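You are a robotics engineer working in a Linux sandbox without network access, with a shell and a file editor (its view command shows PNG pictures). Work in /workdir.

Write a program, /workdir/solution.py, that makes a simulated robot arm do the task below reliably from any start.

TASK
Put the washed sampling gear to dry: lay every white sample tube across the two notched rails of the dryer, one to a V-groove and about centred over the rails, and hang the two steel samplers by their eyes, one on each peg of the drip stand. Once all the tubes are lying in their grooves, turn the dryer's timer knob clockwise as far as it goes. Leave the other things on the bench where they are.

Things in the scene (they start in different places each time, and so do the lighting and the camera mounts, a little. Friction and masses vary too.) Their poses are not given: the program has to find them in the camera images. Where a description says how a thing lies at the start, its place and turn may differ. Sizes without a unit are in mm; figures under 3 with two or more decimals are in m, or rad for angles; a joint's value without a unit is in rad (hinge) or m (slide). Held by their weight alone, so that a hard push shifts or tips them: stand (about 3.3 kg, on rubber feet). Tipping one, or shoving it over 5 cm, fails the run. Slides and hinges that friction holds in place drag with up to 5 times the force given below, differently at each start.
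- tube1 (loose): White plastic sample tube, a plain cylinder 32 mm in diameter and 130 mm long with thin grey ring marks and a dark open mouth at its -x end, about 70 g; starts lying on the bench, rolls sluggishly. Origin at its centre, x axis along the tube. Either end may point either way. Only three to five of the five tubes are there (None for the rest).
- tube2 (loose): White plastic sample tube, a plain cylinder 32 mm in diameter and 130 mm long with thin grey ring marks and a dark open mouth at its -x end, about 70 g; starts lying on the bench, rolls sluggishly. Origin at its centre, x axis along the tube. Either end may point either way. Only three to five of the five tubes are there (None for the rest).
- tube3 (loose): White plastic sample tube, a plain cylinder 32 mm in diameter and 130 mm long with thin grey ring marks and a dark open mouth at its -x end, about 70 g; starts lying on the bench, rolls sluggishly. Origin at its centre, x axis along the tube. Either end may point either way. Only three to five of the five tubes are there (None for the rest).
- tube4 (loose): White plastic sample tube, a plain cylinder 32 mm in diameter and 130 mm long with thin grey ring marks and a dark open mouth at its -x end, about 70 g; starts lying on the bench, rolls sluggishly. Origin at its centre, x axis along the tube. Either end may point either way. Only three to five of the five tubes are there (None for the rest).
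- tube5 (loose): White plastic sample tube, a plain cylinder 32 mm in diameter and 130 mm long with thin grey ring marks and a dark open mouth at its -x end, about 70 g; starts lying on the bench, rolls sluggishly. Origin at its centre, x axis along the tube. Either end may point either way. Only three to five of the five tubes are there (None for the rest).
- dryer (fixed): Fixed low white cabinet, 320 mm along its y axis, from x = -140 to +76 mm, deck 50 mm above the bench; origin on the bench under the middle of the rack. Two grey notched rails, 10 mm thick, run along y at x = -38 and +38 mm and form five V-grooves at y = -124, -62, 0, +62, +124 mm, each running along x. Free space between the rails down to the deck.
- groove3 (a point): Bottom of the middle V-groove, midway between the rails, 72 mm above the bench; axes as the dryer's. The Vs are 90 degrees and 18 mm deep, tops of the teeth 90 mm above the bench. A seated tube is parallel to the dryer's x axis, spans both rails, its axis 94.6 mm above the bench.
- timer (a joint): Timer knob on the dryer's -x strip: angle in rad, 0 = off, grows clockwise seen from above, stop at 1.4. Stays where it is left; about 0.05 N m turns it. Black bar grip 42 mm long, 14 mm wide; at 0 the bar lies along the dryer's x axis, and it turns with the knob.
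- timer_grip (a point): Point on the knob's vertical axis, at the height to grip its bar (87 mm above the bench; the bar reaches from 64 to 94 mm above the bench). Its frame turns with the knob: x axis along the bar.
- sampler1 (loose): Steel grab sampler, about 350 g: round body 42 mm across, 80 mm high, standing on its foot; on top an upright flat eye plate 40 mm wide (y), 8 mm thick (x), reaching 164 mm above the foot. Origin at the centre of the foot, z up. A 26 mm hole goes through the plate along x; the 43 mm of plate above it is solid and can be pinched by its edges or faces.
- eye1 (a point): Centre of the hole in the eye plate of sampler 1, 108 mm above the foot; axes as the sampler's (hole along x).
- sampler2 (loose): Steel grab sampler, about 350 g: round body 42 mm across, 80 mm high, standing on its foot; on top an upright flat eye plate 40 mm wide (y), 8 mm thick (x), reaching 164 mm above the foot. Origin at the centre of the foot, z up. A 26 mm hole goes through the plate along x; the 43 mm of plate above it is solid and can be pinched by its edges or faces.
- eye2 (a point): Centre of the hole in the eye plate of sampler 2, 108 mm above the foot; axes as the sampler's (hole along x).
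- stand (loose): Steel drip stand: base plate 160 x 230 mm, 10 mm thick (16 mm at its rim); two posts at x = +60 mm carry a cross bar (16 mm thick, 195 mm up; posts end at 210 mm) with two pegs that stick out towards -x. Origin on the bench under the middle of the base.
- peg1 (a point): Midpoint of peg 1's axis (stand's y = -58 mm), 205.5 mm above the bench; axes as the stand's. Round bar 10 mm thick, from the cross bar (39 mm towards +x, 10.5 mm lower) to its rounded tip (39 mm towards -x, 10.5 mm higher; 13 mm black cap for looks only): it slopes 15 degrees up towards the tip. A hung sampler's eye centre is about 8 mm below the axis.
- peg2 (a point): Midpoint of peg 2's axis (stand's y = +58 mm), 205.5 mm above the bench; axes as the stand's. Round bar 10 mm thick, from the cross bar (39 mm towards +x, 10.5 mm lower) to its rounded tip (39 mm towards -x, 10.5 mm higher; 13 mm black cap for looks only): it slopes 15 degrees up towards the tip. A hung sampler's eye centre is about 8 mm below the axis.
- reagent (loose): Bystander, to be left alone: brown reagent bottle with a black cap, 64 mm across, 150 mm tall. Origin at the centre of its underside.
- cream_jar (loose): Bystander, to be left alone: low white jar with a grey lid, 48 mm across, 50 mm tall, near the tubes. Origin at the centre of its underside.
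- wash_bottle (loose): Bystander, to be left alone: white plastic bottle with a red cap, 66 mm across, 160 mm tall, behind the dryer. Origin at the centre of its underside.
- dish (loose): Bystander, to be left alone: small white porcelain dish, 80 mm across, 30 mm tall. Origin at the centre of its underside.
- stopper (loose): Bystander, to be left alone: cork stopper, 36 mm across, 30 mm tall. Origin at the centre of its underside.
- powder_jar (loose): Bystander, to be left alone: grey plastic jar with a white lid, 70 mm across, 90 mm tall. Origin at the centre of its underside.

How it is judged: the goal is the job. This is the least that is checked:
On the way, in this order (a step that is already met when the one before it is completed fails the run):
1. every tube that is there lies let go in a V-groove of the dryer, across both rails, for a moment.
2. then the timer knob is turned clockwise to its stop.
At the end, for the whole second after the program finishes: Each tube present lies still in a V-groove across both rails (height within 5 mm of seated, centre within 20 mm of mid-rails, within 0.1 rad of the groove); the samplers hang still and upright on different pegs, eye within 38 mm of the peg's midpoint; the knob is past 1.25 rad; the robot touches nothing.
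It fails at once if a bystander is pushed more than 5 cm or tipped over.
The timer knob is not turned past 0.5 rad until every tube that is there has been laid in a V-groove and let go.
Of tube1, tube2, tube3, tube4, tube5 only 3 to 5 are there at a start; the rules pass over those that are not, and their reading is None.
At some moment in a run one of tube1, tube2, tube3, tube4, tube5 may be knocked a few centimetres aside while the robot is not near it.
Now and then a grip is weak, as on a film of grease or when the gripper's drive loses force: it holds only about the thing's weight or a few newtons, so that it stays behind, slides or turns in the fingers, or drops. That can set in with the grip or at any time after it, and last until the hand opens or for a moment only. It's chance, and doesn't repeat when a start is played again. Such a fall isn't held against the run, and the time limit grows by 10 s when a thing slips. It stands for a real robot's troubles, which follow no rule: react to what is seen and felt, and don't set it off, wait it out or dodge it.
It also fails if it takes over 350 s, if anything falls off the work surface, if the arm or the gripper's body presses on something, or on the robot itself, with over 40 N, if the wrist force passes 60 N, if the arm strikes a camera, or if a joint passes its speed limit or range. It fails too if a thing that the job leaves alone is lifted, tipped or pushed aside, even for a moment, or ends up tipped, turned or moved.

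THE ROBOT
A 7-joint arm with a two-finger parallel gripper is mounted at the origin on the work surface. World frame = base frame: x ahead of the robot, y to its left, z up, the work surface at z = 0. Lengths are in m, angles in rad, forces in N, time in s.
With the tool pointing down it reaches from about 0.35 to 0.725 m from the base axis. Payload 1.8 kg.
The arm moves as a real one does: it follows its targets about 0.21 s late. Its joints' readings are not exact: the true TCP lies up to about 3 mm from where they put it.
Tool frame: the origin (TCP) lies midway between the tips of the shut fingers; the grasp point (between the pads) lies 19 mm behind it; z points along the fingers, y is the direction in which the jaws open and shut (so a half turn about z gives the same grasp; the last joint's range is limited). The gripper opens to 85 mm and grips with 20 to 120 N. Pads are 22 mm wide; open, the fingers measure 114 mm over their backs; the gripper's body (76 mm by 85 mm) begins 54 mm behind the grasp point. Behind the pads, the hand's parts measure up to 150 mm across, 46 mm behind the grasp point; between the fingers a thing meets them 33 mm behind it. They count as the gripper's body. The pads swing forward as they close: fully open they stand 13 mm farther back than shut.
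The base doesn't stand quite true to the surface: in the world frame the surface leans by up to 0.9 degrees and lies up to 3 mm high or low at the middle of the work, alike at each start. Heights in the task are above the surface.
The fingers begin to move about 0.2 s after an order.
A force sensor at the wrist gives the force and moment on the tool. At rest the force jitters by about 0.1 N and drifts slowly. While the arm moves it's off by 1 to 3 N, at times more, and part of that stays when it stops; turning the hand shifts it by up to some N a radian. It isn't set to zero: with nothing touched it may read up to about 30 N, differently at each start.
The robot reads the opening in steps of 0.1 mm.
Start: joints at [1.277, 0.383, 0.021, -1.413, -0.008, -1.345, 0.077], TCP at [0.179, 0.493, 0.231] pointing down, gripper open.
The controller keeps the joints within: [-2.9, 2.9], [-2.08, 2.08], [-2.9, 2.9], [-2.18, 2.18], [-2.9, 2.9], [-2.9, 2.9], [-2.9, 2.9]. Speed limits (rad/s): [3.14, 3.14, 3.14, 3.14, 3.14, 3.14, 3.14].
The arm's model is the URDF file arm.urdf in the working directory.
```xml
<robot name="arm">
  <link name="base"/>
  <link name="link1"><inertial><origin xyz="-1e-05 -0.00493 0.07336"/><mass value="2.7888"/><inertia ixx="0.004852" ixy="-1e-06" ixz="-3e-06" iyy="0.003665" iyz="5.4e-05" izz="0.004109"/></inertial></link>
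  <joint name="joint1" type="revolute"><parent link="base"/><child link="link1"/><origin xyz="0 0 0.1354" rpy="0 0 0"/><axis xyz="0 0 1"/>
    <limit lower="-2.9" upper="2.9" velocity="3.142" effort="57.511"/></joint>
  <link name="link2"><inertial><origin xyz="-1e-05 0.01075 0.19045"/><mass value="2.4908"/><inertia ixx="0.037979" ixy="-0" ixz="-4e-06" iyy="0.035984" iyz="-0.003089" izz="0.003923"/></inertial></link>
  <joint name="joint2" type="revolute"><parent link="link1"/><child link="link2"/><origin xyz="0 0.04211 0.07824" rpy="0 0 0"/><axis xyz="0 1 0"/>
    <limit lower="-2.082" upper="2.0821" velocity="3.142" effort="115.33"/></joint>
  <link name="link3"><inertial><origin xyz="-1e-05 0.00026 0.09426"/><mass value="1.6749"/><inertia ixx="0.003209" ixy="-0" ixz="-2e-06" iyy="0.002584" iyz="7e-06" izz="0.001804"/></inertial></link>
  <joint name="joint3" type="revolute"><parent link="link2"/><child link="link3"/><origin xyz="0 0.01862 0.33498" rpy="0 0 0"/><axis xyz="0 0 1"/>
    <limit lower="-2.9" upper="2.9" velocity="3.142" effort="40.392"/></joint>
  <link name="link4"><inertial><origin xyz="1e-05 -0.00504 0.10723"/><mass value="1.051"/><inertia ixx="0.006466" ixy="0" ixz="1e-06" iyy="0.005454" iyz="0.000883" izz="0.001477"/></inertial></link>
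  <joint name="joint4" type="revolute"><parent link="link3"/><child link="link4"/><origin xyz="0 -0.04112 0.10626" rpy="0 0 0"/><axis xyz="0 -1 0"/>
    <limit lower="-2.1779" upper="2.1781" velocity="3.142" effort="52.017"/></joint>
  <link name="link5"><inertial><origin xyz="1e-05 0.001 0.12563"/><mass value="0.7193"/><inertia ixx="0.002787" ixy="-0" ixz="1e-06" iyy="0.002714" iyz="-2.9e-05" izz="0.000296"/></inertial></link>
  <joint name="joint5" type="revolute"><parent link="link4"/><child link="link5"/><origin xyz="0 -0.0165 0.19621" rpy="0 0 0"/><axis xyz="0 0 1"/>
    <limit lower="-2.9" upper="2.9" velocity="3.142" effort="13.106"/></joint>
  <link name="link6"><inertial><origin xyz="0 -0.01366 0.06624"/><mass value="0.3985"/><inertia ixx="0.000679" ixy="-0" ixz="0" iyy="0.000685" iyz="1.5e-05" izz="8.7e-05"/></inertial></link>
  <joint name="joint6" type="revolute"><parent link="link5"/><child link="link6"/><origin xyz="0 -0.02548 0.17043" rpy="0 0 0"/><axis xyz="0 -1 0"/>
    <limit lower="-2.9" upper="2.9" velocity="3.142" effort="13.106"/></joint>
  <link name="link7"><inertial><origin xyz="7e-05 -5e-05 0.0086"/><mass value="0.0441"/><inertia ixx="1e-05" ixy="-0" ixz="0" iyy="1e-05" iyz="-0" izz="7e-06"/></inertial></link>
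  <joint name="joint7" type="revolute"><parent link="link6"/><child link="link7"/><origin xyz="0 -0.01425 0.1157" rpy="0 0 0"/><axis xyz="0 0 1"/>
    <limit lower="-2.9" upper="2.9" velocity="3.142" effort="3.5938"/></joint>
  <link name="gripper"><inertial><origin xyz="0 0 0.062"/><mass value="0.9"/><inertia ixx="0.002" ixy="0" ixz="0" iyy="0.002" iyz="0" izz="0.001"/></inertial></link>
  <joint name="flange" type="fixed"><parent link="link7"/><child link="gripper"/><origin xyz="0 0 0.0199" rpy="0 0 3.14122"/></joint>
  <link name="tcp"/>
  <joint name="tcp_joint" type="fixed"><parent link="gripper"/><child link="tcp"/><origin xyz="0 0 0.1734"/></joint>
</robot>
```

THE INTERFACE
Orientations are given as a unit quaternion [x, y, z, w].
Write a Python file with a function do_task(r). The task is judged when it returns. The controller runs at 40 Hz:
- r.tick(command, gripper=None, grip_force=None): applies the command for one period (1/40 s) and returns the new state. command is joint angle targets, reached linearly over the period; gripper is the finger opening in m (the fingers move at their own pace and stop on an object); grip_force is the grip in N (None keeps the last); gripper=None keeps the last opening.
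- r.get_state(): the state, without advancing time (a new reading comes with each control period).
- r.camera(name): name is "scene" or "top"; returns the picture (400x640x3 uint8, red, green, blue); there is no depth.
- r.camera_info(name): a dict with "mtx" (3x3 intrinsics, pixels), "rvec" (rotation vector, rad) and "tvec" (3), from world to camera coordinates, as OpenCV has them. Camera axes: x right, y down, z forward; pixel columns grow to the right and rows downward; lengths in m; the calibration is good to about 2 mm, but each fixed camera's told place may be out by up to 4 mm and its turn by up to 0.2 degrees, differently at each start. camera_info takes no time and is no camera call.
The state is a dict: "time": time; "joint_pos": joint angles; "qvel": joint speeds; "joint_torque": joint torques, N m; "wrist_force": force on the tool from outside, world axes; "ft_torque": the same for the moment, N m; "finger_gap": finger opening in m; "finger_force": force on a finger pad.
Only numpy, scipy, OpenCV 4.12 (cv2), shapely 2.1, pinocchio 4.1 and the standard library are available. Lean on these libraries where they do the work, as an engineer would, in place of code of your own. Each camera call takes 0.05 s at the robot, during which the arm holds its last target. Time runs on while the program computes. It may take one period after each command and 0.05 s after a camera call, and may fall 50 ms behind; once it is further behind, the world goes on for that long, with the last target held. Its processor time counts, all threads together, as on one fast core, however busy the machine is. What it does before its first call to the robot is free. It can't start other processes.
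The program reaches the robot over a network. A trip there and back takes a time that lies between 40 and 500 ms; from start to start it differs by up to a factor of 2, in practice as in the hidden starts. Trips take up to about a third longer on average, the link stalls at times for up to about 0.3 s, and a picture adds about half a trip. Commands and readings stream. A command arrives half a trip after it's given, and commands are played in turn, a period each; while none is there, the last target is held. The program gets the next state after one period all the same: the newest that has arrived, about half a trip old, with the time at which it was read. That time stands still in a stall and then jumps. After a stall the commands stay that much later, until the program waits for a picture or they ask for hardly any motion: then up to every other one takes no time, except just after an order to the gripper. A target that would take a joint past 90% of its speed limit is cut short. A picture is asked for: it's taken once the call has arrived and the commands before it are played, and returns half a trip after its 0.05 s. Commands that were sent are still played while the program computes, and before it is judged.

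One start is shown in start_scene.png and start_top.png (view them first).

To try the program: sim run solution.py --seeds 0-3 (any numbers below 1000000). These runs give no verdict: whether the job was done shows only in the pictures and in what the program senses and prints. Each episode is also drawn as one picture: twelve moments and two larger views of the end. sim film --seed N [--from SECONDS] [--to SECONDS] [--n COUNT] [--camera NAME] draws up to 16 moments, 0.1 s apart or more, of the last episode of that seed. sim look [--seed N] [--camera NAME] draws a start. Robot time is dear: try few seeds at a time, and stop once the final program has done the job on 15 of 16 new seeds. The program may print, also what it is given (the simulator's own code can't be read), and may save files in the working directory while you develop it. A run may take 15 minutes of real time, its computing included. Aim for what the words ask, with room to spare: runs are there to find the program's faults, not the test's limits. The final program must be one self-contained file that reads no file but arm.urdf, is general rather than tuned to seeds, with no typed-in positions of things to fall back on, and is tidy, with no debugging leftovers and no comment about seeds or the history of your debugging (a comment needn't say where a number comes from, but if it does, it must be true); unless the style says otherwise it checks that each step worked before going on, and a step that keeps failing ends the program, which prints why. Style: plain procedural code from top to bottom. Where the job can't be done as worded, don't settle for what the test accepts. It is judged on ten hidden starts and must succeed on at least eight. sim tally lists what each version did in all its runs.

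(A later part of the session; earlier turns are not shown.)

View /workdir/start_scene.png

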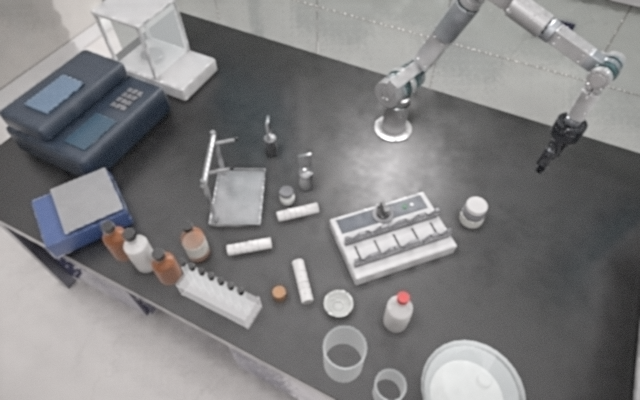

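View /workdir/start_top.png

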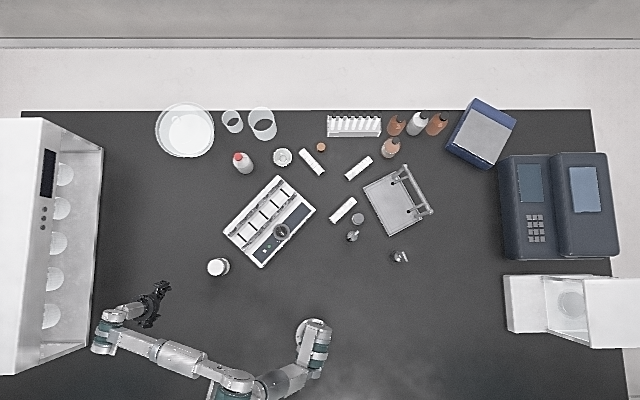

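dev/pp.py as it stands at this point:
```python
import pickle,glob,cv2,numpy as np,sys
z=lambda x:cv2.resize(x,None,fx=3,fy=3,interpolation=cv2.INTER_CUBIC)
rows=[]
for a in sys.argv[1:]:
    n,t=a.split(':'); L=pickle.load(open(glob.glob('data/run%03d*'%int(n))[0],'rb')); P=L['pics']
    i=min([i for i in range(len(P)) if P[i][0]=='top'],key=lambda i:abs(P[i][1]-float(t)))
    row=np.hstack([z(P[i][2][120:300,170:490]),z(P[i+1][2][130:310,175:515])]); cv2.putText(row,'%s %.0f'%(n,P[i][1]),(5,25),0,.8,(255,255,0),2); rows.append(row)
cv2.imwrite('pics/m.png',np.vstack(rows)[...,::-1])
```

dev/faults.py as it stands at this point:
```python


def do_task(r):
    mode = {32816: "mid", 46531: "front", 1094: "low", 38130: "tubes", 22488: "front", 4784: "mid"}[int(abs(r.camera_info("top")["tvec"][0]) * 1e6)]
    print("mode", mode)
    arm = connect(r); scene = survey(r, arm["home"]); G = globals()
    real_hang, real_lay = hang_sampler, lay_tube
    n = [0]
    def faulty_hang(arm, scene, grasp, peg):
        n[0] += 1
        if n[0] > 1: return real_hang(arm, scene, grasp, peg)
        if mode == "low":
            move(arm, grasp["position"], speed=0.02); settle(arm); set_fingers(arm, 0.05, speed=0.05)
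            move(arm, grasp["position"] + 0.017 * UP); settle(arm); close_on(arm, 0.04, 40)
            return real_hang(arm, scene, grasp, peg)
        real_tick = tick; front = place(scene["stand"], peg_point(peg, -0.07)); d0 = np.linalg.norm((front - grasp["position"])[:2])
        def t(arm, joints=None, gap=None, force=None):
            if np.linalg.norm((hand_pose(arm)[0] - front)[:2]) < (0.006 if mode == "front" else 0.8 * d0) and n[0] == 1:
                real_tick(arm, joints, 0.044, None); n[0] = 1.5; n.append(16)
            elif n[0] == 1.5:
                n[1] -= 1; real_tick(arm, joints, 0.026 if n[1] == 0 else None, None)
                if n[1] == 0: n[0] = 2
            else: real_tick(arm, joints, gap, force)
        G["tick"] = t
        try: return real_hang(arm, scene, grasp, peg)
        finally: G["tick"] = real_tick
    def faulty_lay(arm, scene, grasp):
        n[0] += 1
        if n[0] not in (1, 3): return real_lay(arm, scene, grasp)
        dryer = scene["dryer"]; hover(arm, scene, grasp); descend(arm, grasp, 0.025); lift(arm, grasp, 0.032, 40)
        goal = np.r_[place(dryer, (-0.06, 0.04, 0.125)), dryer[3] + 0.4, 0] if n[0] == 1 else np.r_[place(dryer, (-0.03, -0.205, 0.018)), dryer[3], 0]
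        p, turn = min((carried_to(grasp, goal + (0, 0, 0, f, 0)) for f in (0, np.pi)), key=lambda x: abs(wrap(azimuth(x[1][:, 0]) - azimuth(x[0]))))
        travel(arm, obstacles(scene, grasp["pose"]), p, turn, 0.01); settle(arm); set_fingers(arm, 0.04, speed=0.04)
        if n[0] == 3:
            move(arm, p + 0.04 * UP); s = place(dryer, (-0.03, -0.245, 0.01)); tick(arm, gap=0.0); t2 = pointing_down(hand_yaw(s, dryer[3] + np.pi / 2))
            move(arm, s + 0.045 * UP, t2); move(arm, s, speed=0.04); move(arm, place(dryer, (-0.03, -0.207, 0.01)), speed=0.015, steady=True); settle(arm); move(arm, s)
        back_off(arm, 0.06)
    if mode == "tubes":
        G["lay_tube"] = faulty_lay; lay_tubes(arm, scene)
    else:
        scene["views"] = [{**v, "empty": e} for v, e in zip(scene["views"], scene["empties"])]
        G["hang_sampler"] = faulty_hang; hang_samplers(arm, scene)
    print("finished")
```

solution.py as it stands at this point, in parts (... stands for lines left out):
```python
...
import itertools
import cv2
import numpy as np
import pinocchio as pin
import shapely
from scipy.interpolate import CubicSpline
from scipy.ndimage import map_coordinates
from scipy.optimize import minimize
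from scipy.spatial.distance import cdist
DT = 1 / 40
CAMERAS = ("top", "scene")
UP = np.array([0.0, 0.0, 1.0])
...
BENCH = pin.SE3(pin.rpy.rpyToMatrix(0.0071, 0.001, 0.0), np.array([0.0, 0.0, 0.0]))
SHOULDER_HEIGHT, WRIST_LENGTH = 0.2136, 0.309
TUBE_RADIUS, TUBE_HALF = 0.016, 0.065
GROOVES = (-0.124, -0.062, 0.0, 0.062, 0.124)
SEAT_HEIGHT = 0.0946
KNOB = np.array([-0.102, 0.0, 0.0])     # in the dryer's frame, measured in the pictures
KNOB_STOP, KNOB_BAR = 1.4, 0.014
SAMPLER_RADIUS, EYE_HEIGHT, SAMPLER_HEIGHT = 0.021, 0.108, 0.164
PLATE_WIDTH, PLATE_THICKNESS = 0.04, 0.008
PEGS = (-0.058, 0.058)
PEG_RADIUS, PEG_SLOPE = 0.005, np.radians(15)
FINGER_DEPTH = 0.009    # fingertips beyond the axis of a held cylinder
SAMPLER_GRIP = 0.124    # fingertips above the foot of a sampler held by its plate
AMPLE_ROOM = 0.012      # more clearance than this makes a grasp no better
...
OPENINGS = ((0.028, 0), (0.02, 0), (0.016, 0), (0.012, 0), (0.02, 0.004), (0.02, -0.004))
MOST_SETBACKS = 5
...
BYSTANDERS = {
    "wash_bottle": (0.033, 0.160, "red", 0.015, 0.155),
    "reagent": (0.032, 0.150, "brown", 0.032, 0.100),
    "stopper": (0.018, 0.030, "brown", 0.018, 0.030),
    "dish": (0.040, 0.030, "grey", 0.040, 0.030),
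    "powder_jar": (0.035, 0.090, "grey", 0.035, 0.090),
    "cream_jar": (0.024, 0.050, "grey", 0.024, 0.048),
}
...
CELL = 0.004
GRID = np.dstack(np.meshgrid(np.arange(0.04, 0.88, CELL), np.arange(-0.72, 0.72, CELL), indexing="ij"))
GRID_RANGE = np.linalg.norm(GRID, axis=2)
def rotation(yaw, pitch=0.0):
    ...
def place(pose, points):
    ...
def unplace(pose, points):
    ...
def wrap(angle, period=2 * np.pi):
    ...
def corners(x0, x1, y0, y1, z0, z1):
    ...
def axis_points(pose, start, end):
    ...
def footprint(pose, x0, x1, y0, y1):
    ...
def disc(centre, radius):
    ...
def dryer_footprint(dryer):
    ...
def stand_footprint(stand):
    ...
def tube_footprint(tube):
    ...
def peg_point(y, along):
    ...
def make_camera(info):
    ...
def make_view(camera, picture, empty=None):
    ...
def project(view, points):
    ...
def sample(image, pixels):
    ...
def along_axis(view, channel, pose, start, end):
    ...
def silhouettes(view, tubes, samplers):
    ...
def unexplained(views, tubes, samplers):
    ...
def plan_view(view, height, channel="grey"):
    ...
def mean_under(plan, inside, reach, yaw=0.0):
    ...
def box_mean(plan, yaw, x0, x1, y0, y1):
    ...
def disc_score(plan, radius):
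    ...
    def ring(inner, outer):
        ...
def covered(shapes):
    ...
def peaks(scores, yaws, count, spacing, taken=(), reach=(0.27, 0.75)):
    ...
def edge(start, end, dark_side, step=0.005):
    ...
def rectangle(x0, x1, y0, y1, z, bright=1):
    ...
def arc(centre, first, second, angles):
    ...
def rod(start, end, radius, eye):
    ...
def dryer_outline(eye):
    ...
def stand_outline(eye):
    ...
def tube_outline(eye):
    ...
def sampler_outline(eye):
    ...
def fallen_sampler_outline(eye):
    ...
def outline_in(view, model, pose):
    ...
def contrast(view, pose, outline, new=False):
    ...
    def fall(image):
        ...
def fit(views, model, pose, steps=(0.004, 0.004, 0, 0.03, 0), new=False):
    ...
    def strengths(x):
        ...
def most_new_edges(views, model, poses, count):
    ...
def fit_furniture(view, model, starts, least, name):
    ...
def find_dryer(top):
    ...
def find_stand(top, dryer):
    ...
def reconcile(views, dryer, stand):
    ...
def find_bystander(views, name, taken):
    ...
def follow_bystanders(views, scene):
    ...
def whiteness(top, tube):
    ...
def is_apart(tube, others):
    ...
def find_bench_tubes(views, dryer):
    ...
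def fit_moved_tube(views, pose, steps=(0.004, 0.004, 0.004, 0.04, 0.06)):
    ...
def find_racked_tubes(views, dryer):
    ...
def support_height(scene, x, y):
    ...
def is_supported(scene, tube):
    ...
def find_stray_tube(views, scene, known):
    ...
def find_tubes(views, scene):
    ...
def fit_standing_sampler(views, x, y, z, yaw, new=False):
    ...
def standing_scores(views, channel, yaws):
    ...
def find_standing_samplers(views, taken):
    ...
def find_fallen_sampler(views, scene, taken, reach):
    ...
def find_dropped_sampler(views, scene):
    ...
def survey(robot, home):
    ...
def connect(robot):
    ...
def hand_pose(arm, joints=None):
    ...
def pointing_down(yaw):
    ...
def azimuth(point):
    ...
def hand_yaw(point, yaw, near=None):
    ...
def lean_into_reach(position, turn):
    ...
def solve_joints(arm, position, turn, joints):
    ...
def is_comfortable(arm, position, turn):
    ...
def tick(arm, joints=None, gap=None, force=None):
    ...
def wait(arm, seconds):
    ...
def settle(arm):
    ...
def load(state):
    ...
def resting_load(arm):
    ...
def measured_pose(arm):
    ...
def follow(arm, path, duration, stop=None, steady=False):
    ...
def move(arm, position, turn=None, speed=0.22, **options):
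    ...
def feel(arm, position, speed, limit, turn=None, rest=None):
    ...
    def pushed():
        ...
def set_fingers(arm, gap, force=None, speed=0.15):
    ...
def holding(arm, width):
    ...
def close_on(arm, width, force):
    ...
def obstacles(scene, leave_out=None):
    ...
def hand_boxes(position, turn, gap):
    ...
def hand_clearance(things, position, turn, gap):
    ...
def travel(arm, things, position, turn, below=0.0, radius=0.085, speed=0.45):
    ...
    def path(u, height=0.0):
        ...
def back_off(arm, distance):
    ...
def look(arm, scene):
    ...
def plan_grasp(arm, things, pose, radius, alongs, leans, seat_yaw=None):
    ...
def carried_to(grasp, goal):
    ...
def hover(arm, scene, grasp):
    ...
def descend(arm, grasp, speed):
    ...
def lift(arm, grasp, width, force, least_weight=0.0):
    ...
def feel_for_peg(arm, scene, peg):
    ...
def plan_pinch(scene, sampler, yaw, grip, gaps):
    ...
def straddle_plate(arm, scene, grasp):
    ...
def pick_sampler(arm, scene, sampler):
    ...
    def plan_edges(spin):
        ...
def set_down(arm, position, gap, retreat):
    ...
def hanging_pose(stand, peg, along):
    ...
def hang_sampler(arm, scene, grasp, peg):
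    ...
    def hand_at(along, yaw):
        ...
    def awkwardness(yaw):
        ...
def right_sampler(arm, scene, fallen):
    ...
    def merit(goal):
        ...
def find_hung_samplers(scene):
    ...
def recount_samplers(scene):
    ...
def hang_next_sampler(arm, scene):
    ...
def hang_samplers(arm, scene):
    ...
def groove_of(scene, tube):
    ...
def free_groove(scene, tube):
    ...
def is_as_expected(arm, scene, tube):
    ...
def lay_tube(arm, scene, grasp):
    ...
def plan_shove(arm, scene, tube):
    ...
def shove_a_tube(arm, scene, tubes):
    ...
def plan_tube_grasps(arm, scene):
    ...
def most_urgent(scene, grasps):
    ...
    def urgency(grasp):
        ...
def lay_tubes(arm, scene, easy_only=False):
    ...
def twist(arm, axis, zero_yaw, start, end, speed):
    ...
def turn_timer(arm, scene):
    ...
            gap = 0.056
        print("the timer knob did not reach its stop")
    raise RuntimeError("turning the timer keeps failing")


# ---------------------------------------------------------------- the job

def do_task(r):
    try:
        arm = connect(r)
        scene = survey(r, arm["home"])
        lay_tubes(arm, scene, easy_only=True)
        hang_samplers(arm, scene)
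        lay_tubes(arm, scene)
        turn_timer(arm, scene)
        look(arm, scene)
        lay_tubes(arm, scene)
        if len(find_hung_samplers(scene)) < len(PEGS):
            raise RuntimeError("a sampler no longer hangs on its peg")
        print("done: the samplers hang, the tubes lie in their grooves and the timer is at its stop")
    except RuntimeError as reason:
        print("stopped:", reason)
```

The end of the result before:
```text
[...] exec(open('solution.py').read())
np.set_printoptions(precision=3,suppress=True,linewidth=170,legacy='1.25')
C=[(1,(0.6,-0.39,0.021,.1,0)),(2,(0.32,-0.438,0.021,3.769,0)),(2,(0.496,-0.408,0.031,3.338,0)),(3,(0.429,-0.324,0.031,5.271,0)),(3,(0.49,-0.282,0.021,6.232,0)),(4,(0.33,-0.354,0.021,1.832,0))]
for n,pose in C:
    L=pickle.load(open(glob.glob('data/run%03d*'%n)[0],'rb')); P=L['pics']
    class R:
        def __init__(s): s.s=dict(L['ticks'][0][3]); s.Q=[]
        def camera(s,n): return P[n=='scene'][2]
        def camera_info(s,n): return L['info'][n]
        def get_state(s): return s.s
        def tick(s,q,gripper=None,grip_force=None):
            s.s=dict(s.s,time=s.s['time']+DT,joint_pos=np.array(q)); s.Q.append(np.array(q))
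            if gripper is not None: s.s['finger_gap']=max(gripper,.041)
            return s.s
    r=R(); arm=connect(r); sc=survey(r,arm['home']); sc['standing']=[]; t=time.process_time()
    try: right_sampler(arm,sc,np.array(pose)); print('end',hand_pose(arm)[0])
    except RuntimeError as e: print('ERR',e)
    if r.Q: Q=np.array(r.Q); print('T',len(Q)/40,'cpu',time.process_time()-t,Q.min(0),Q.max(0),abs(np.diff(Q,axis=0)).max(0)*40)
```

```bash
cd /workdir; python3 - <<'E'
s=open('dev/faults.py').read()
a=s.index('        if mode == "low":'); b=s.index('        real_tick = tick')
s=s[:a]+'''        if mode == "low":
            good = scene["stand"].copy(); scene["stand"][:3] += 0.013 * rotation(good[3])[:, 1]
            try: return real_hang(arm, scene, grasp, peg)
            finally: scene["stand"][:] = good
'''+s[b:]
s=s.replace('''        scene["views"] = [{**v, "empty": e} for v, e in zip(scene["views"], scene["empties"])]\n''','')
s=s.replace('def do_task(r):\n    mode = {32816: "mid", 46531: "front", 1094: "low", 38130: "tubes", 22488: "front", 4784: "mid"}[int(abs(r.camera_info("top")["tvec"][0]) * 1e6)]','_real = do_task\ndef do_task(r):\n    mode = {32816: "mid", 1094: "low"}.get(int(abs(r.camera_info("top")["tvec"][0]) * 1e6))\n    if mode is None: return _real(r)')
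open('dev/faults.py','w').write(s)
E
cat solution.py dev/faults.py dev/wrap.py > dev/x.py; sim run dev/x.py --seeds 0,2,11,12 || sim run dev/x.py --seeds 11-12
```

```text
seed 0: ran (133.75 s, 7.01 s of it while the program computed)
  peaks (forces smoothed over 0.04 s; joint_speed as a share of its limit): {'wrist_N': 8.6, 'joint_speed': 0.59}
  printed:
    0.0 mode mid
    35.2 the sampler slipped out of the fingers
    41.8 a sampler has fallen over
    132.3 finished
    data/run018_32816.pkl
seed 2: ran (107.08 s, 3.12 s of it while the program computed)
  peaks (forces smoothed over 0.04 s; joint_speed as a share of its limit): {'wrist_N': 11.52, 'joint_speed': 0.59}
  printed:
    0.0 mode low
    35.2 the sampler's eye did not go over the peg
    105.6 finished
    data/run017_1094.pkl
seed 11: ran (158.44 s, 6.02 s of it while the program computed)
  peaks (forces smoothed over 0.04 s; joint_speed as a share of its limit): {'wrist_N': 6.72, 'joint_speed': 0.59}
  printed:
    157.0 done: the samplers hang, the tubes lie in their grooves and the timer is at its stop
    data/run019_4784.pkl
seed 12: ran (170.32 s, 7.17 s of it while the program computed)
  peaks (forces smoothed over 0.04 s; joint_speed as a share of its limit): {'wrist_N': 6.65, 'joint_speed': 0.59}
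  printed:
    19.9 a tube is not where it should be
    64.1 the grip is weak
    168.9 done: the samplers hang, the tubes lie in their grooves and the timer is at its stop
    data/run020_19146.pkl
seed 0 drawn, picture: /workdir/pics/film_36_0.png
seed 2 drawn, picture: /workdir/pics/film_36_2.png
seed 11 drawn, picture: /workdir/pics/film_36_11.png
seed 12 drawn, picture: /workdir/pics/film_36_12.png
4 run
```

View /workdir/pics/film_36_11.png

View /workdir/pics/film_36_12.png

```bash
cd /workdir; sim tally | tail -2; python3 - <<'E'
import pickle,glob
for n in (17,18,19,20):
    L=pickle.load(open(glob.glob('data/run%03d*'%n)[0],'rb'))
    print(n,[(a[0],round(t)) for a,t,_ in L['pics'] ])
E
python3 dev/pp.py 17:106 18:132 19:157 20:169
```

View /workdir/pics/m.png

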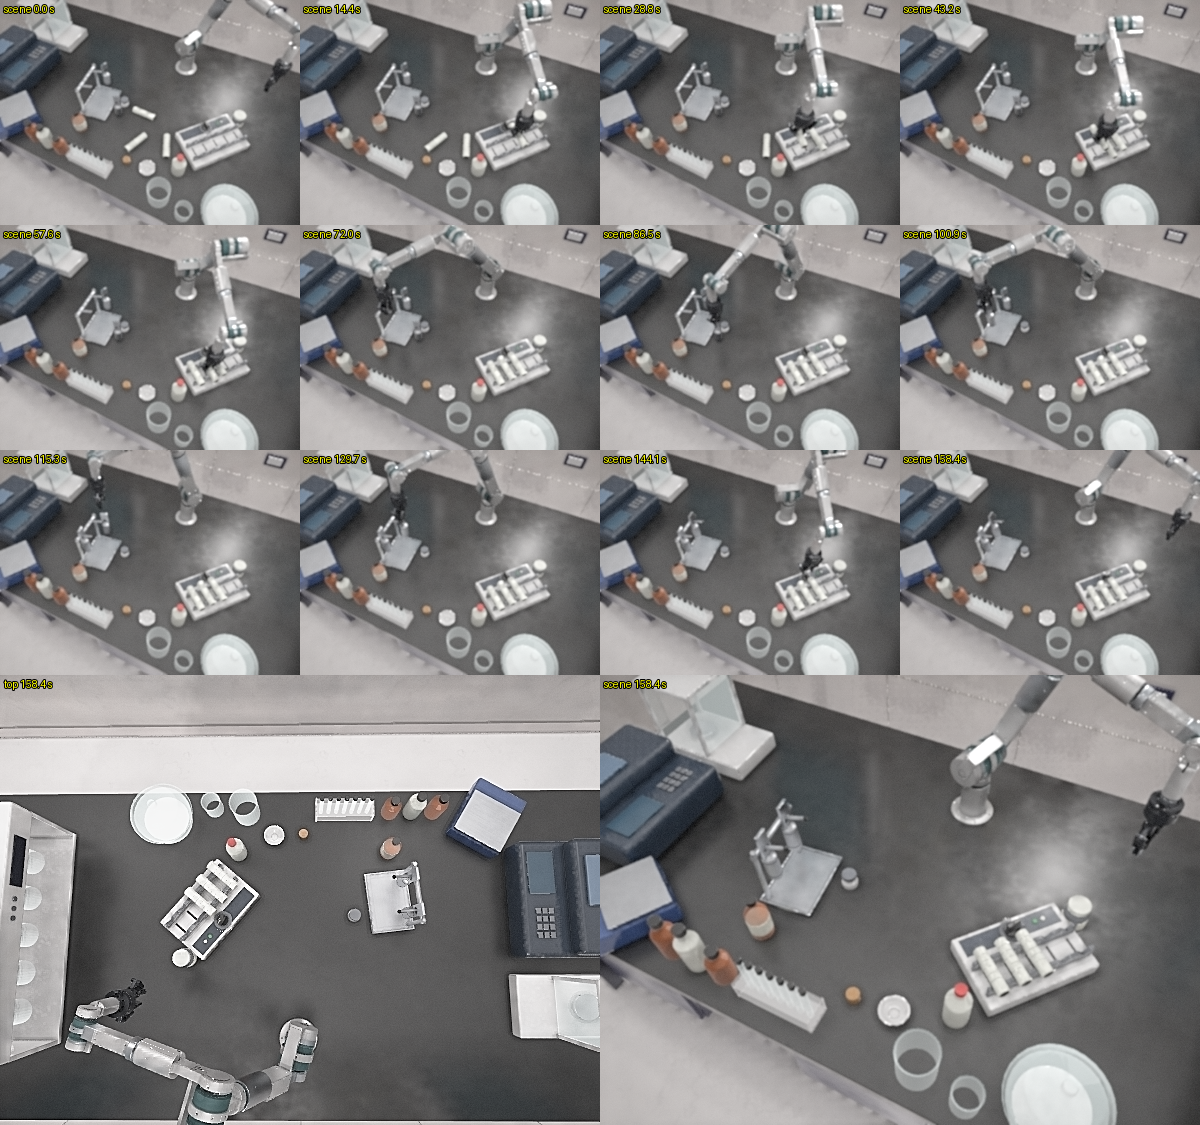

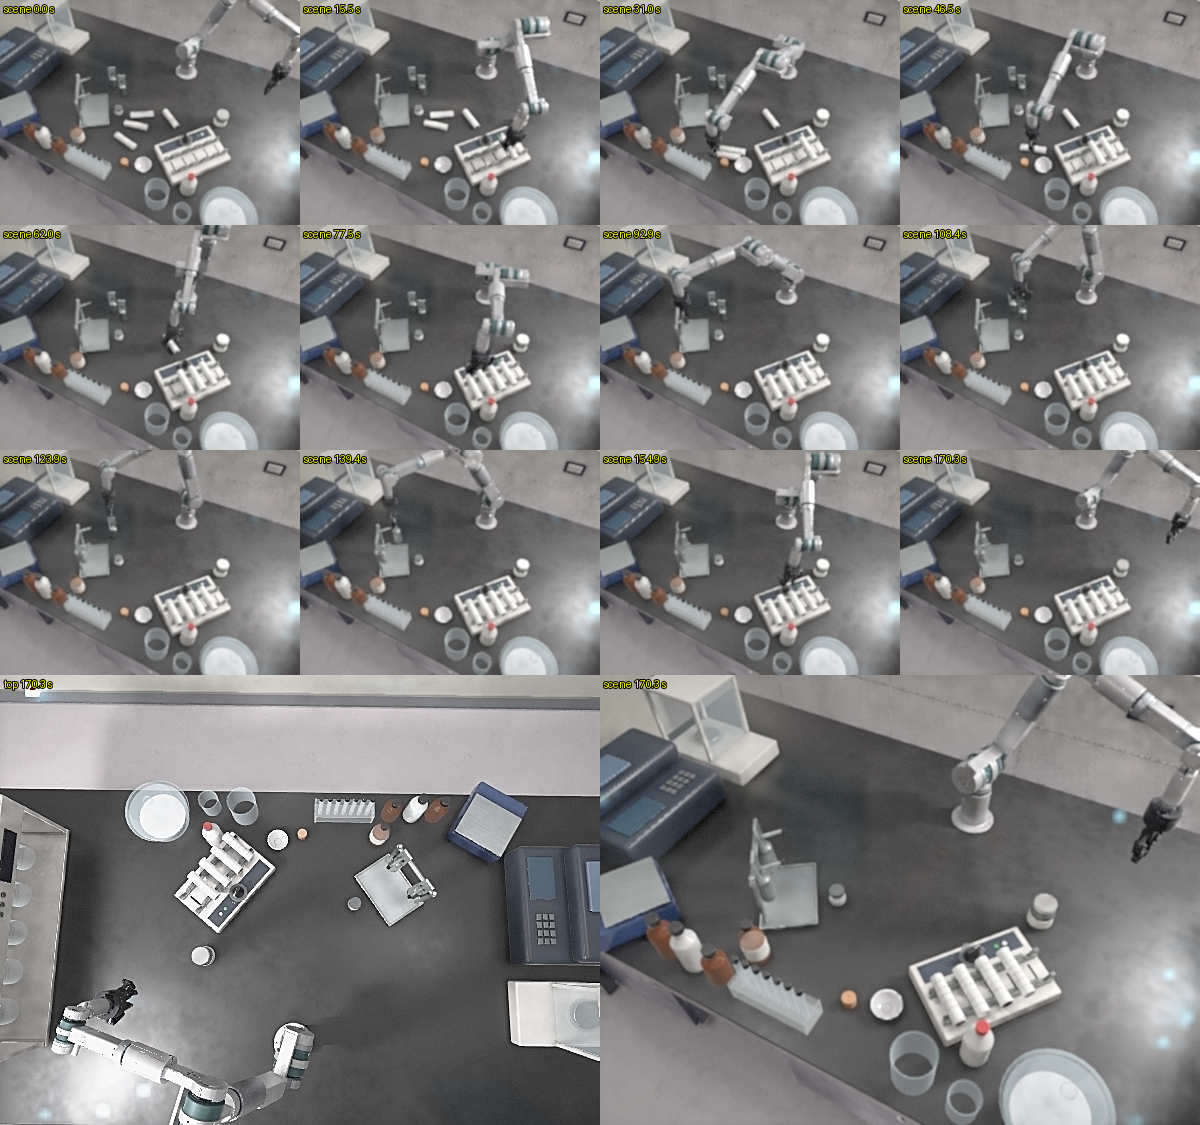

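```text
version 9, dev/x.py: 4 runs, on seeds 0,2,11-12; peak wrist force 12 N, highest fall 48 mm, largest shift of a thing to be left alone 2 mm
The program as it stands hasn't run.
17 [('t', 0), ('s', 0), ('t', 47), ('s', 48), ('t', 105), ('s', 105)]
18 [('t', 0), ('s', 0), ('t', 40), ('s', 40), ('t', 69), ('s', 69), ('t', 132), ('s', 132)]
19 [('t', 0), ('s', 0), ('s', 7), ('s', 22), ('s', 37), ('t', 50), ('s', 50), ('s', 53), ('t', 66), ('s', 66), ('t', 140), ('s', 140), ('t', 156), ('s', 156)]
20 [('t', 0), ('s', 0), ('s', 6), ('s', 20), ('t', 23), ('s', 24), ('s', 30), ('t', 42), ('s', 43), ('s', 47), ('s', 60), ('t', 80), ('s', 80), ('t', 151), ('s', 152), ('t', 168), ('s', 168)]
```

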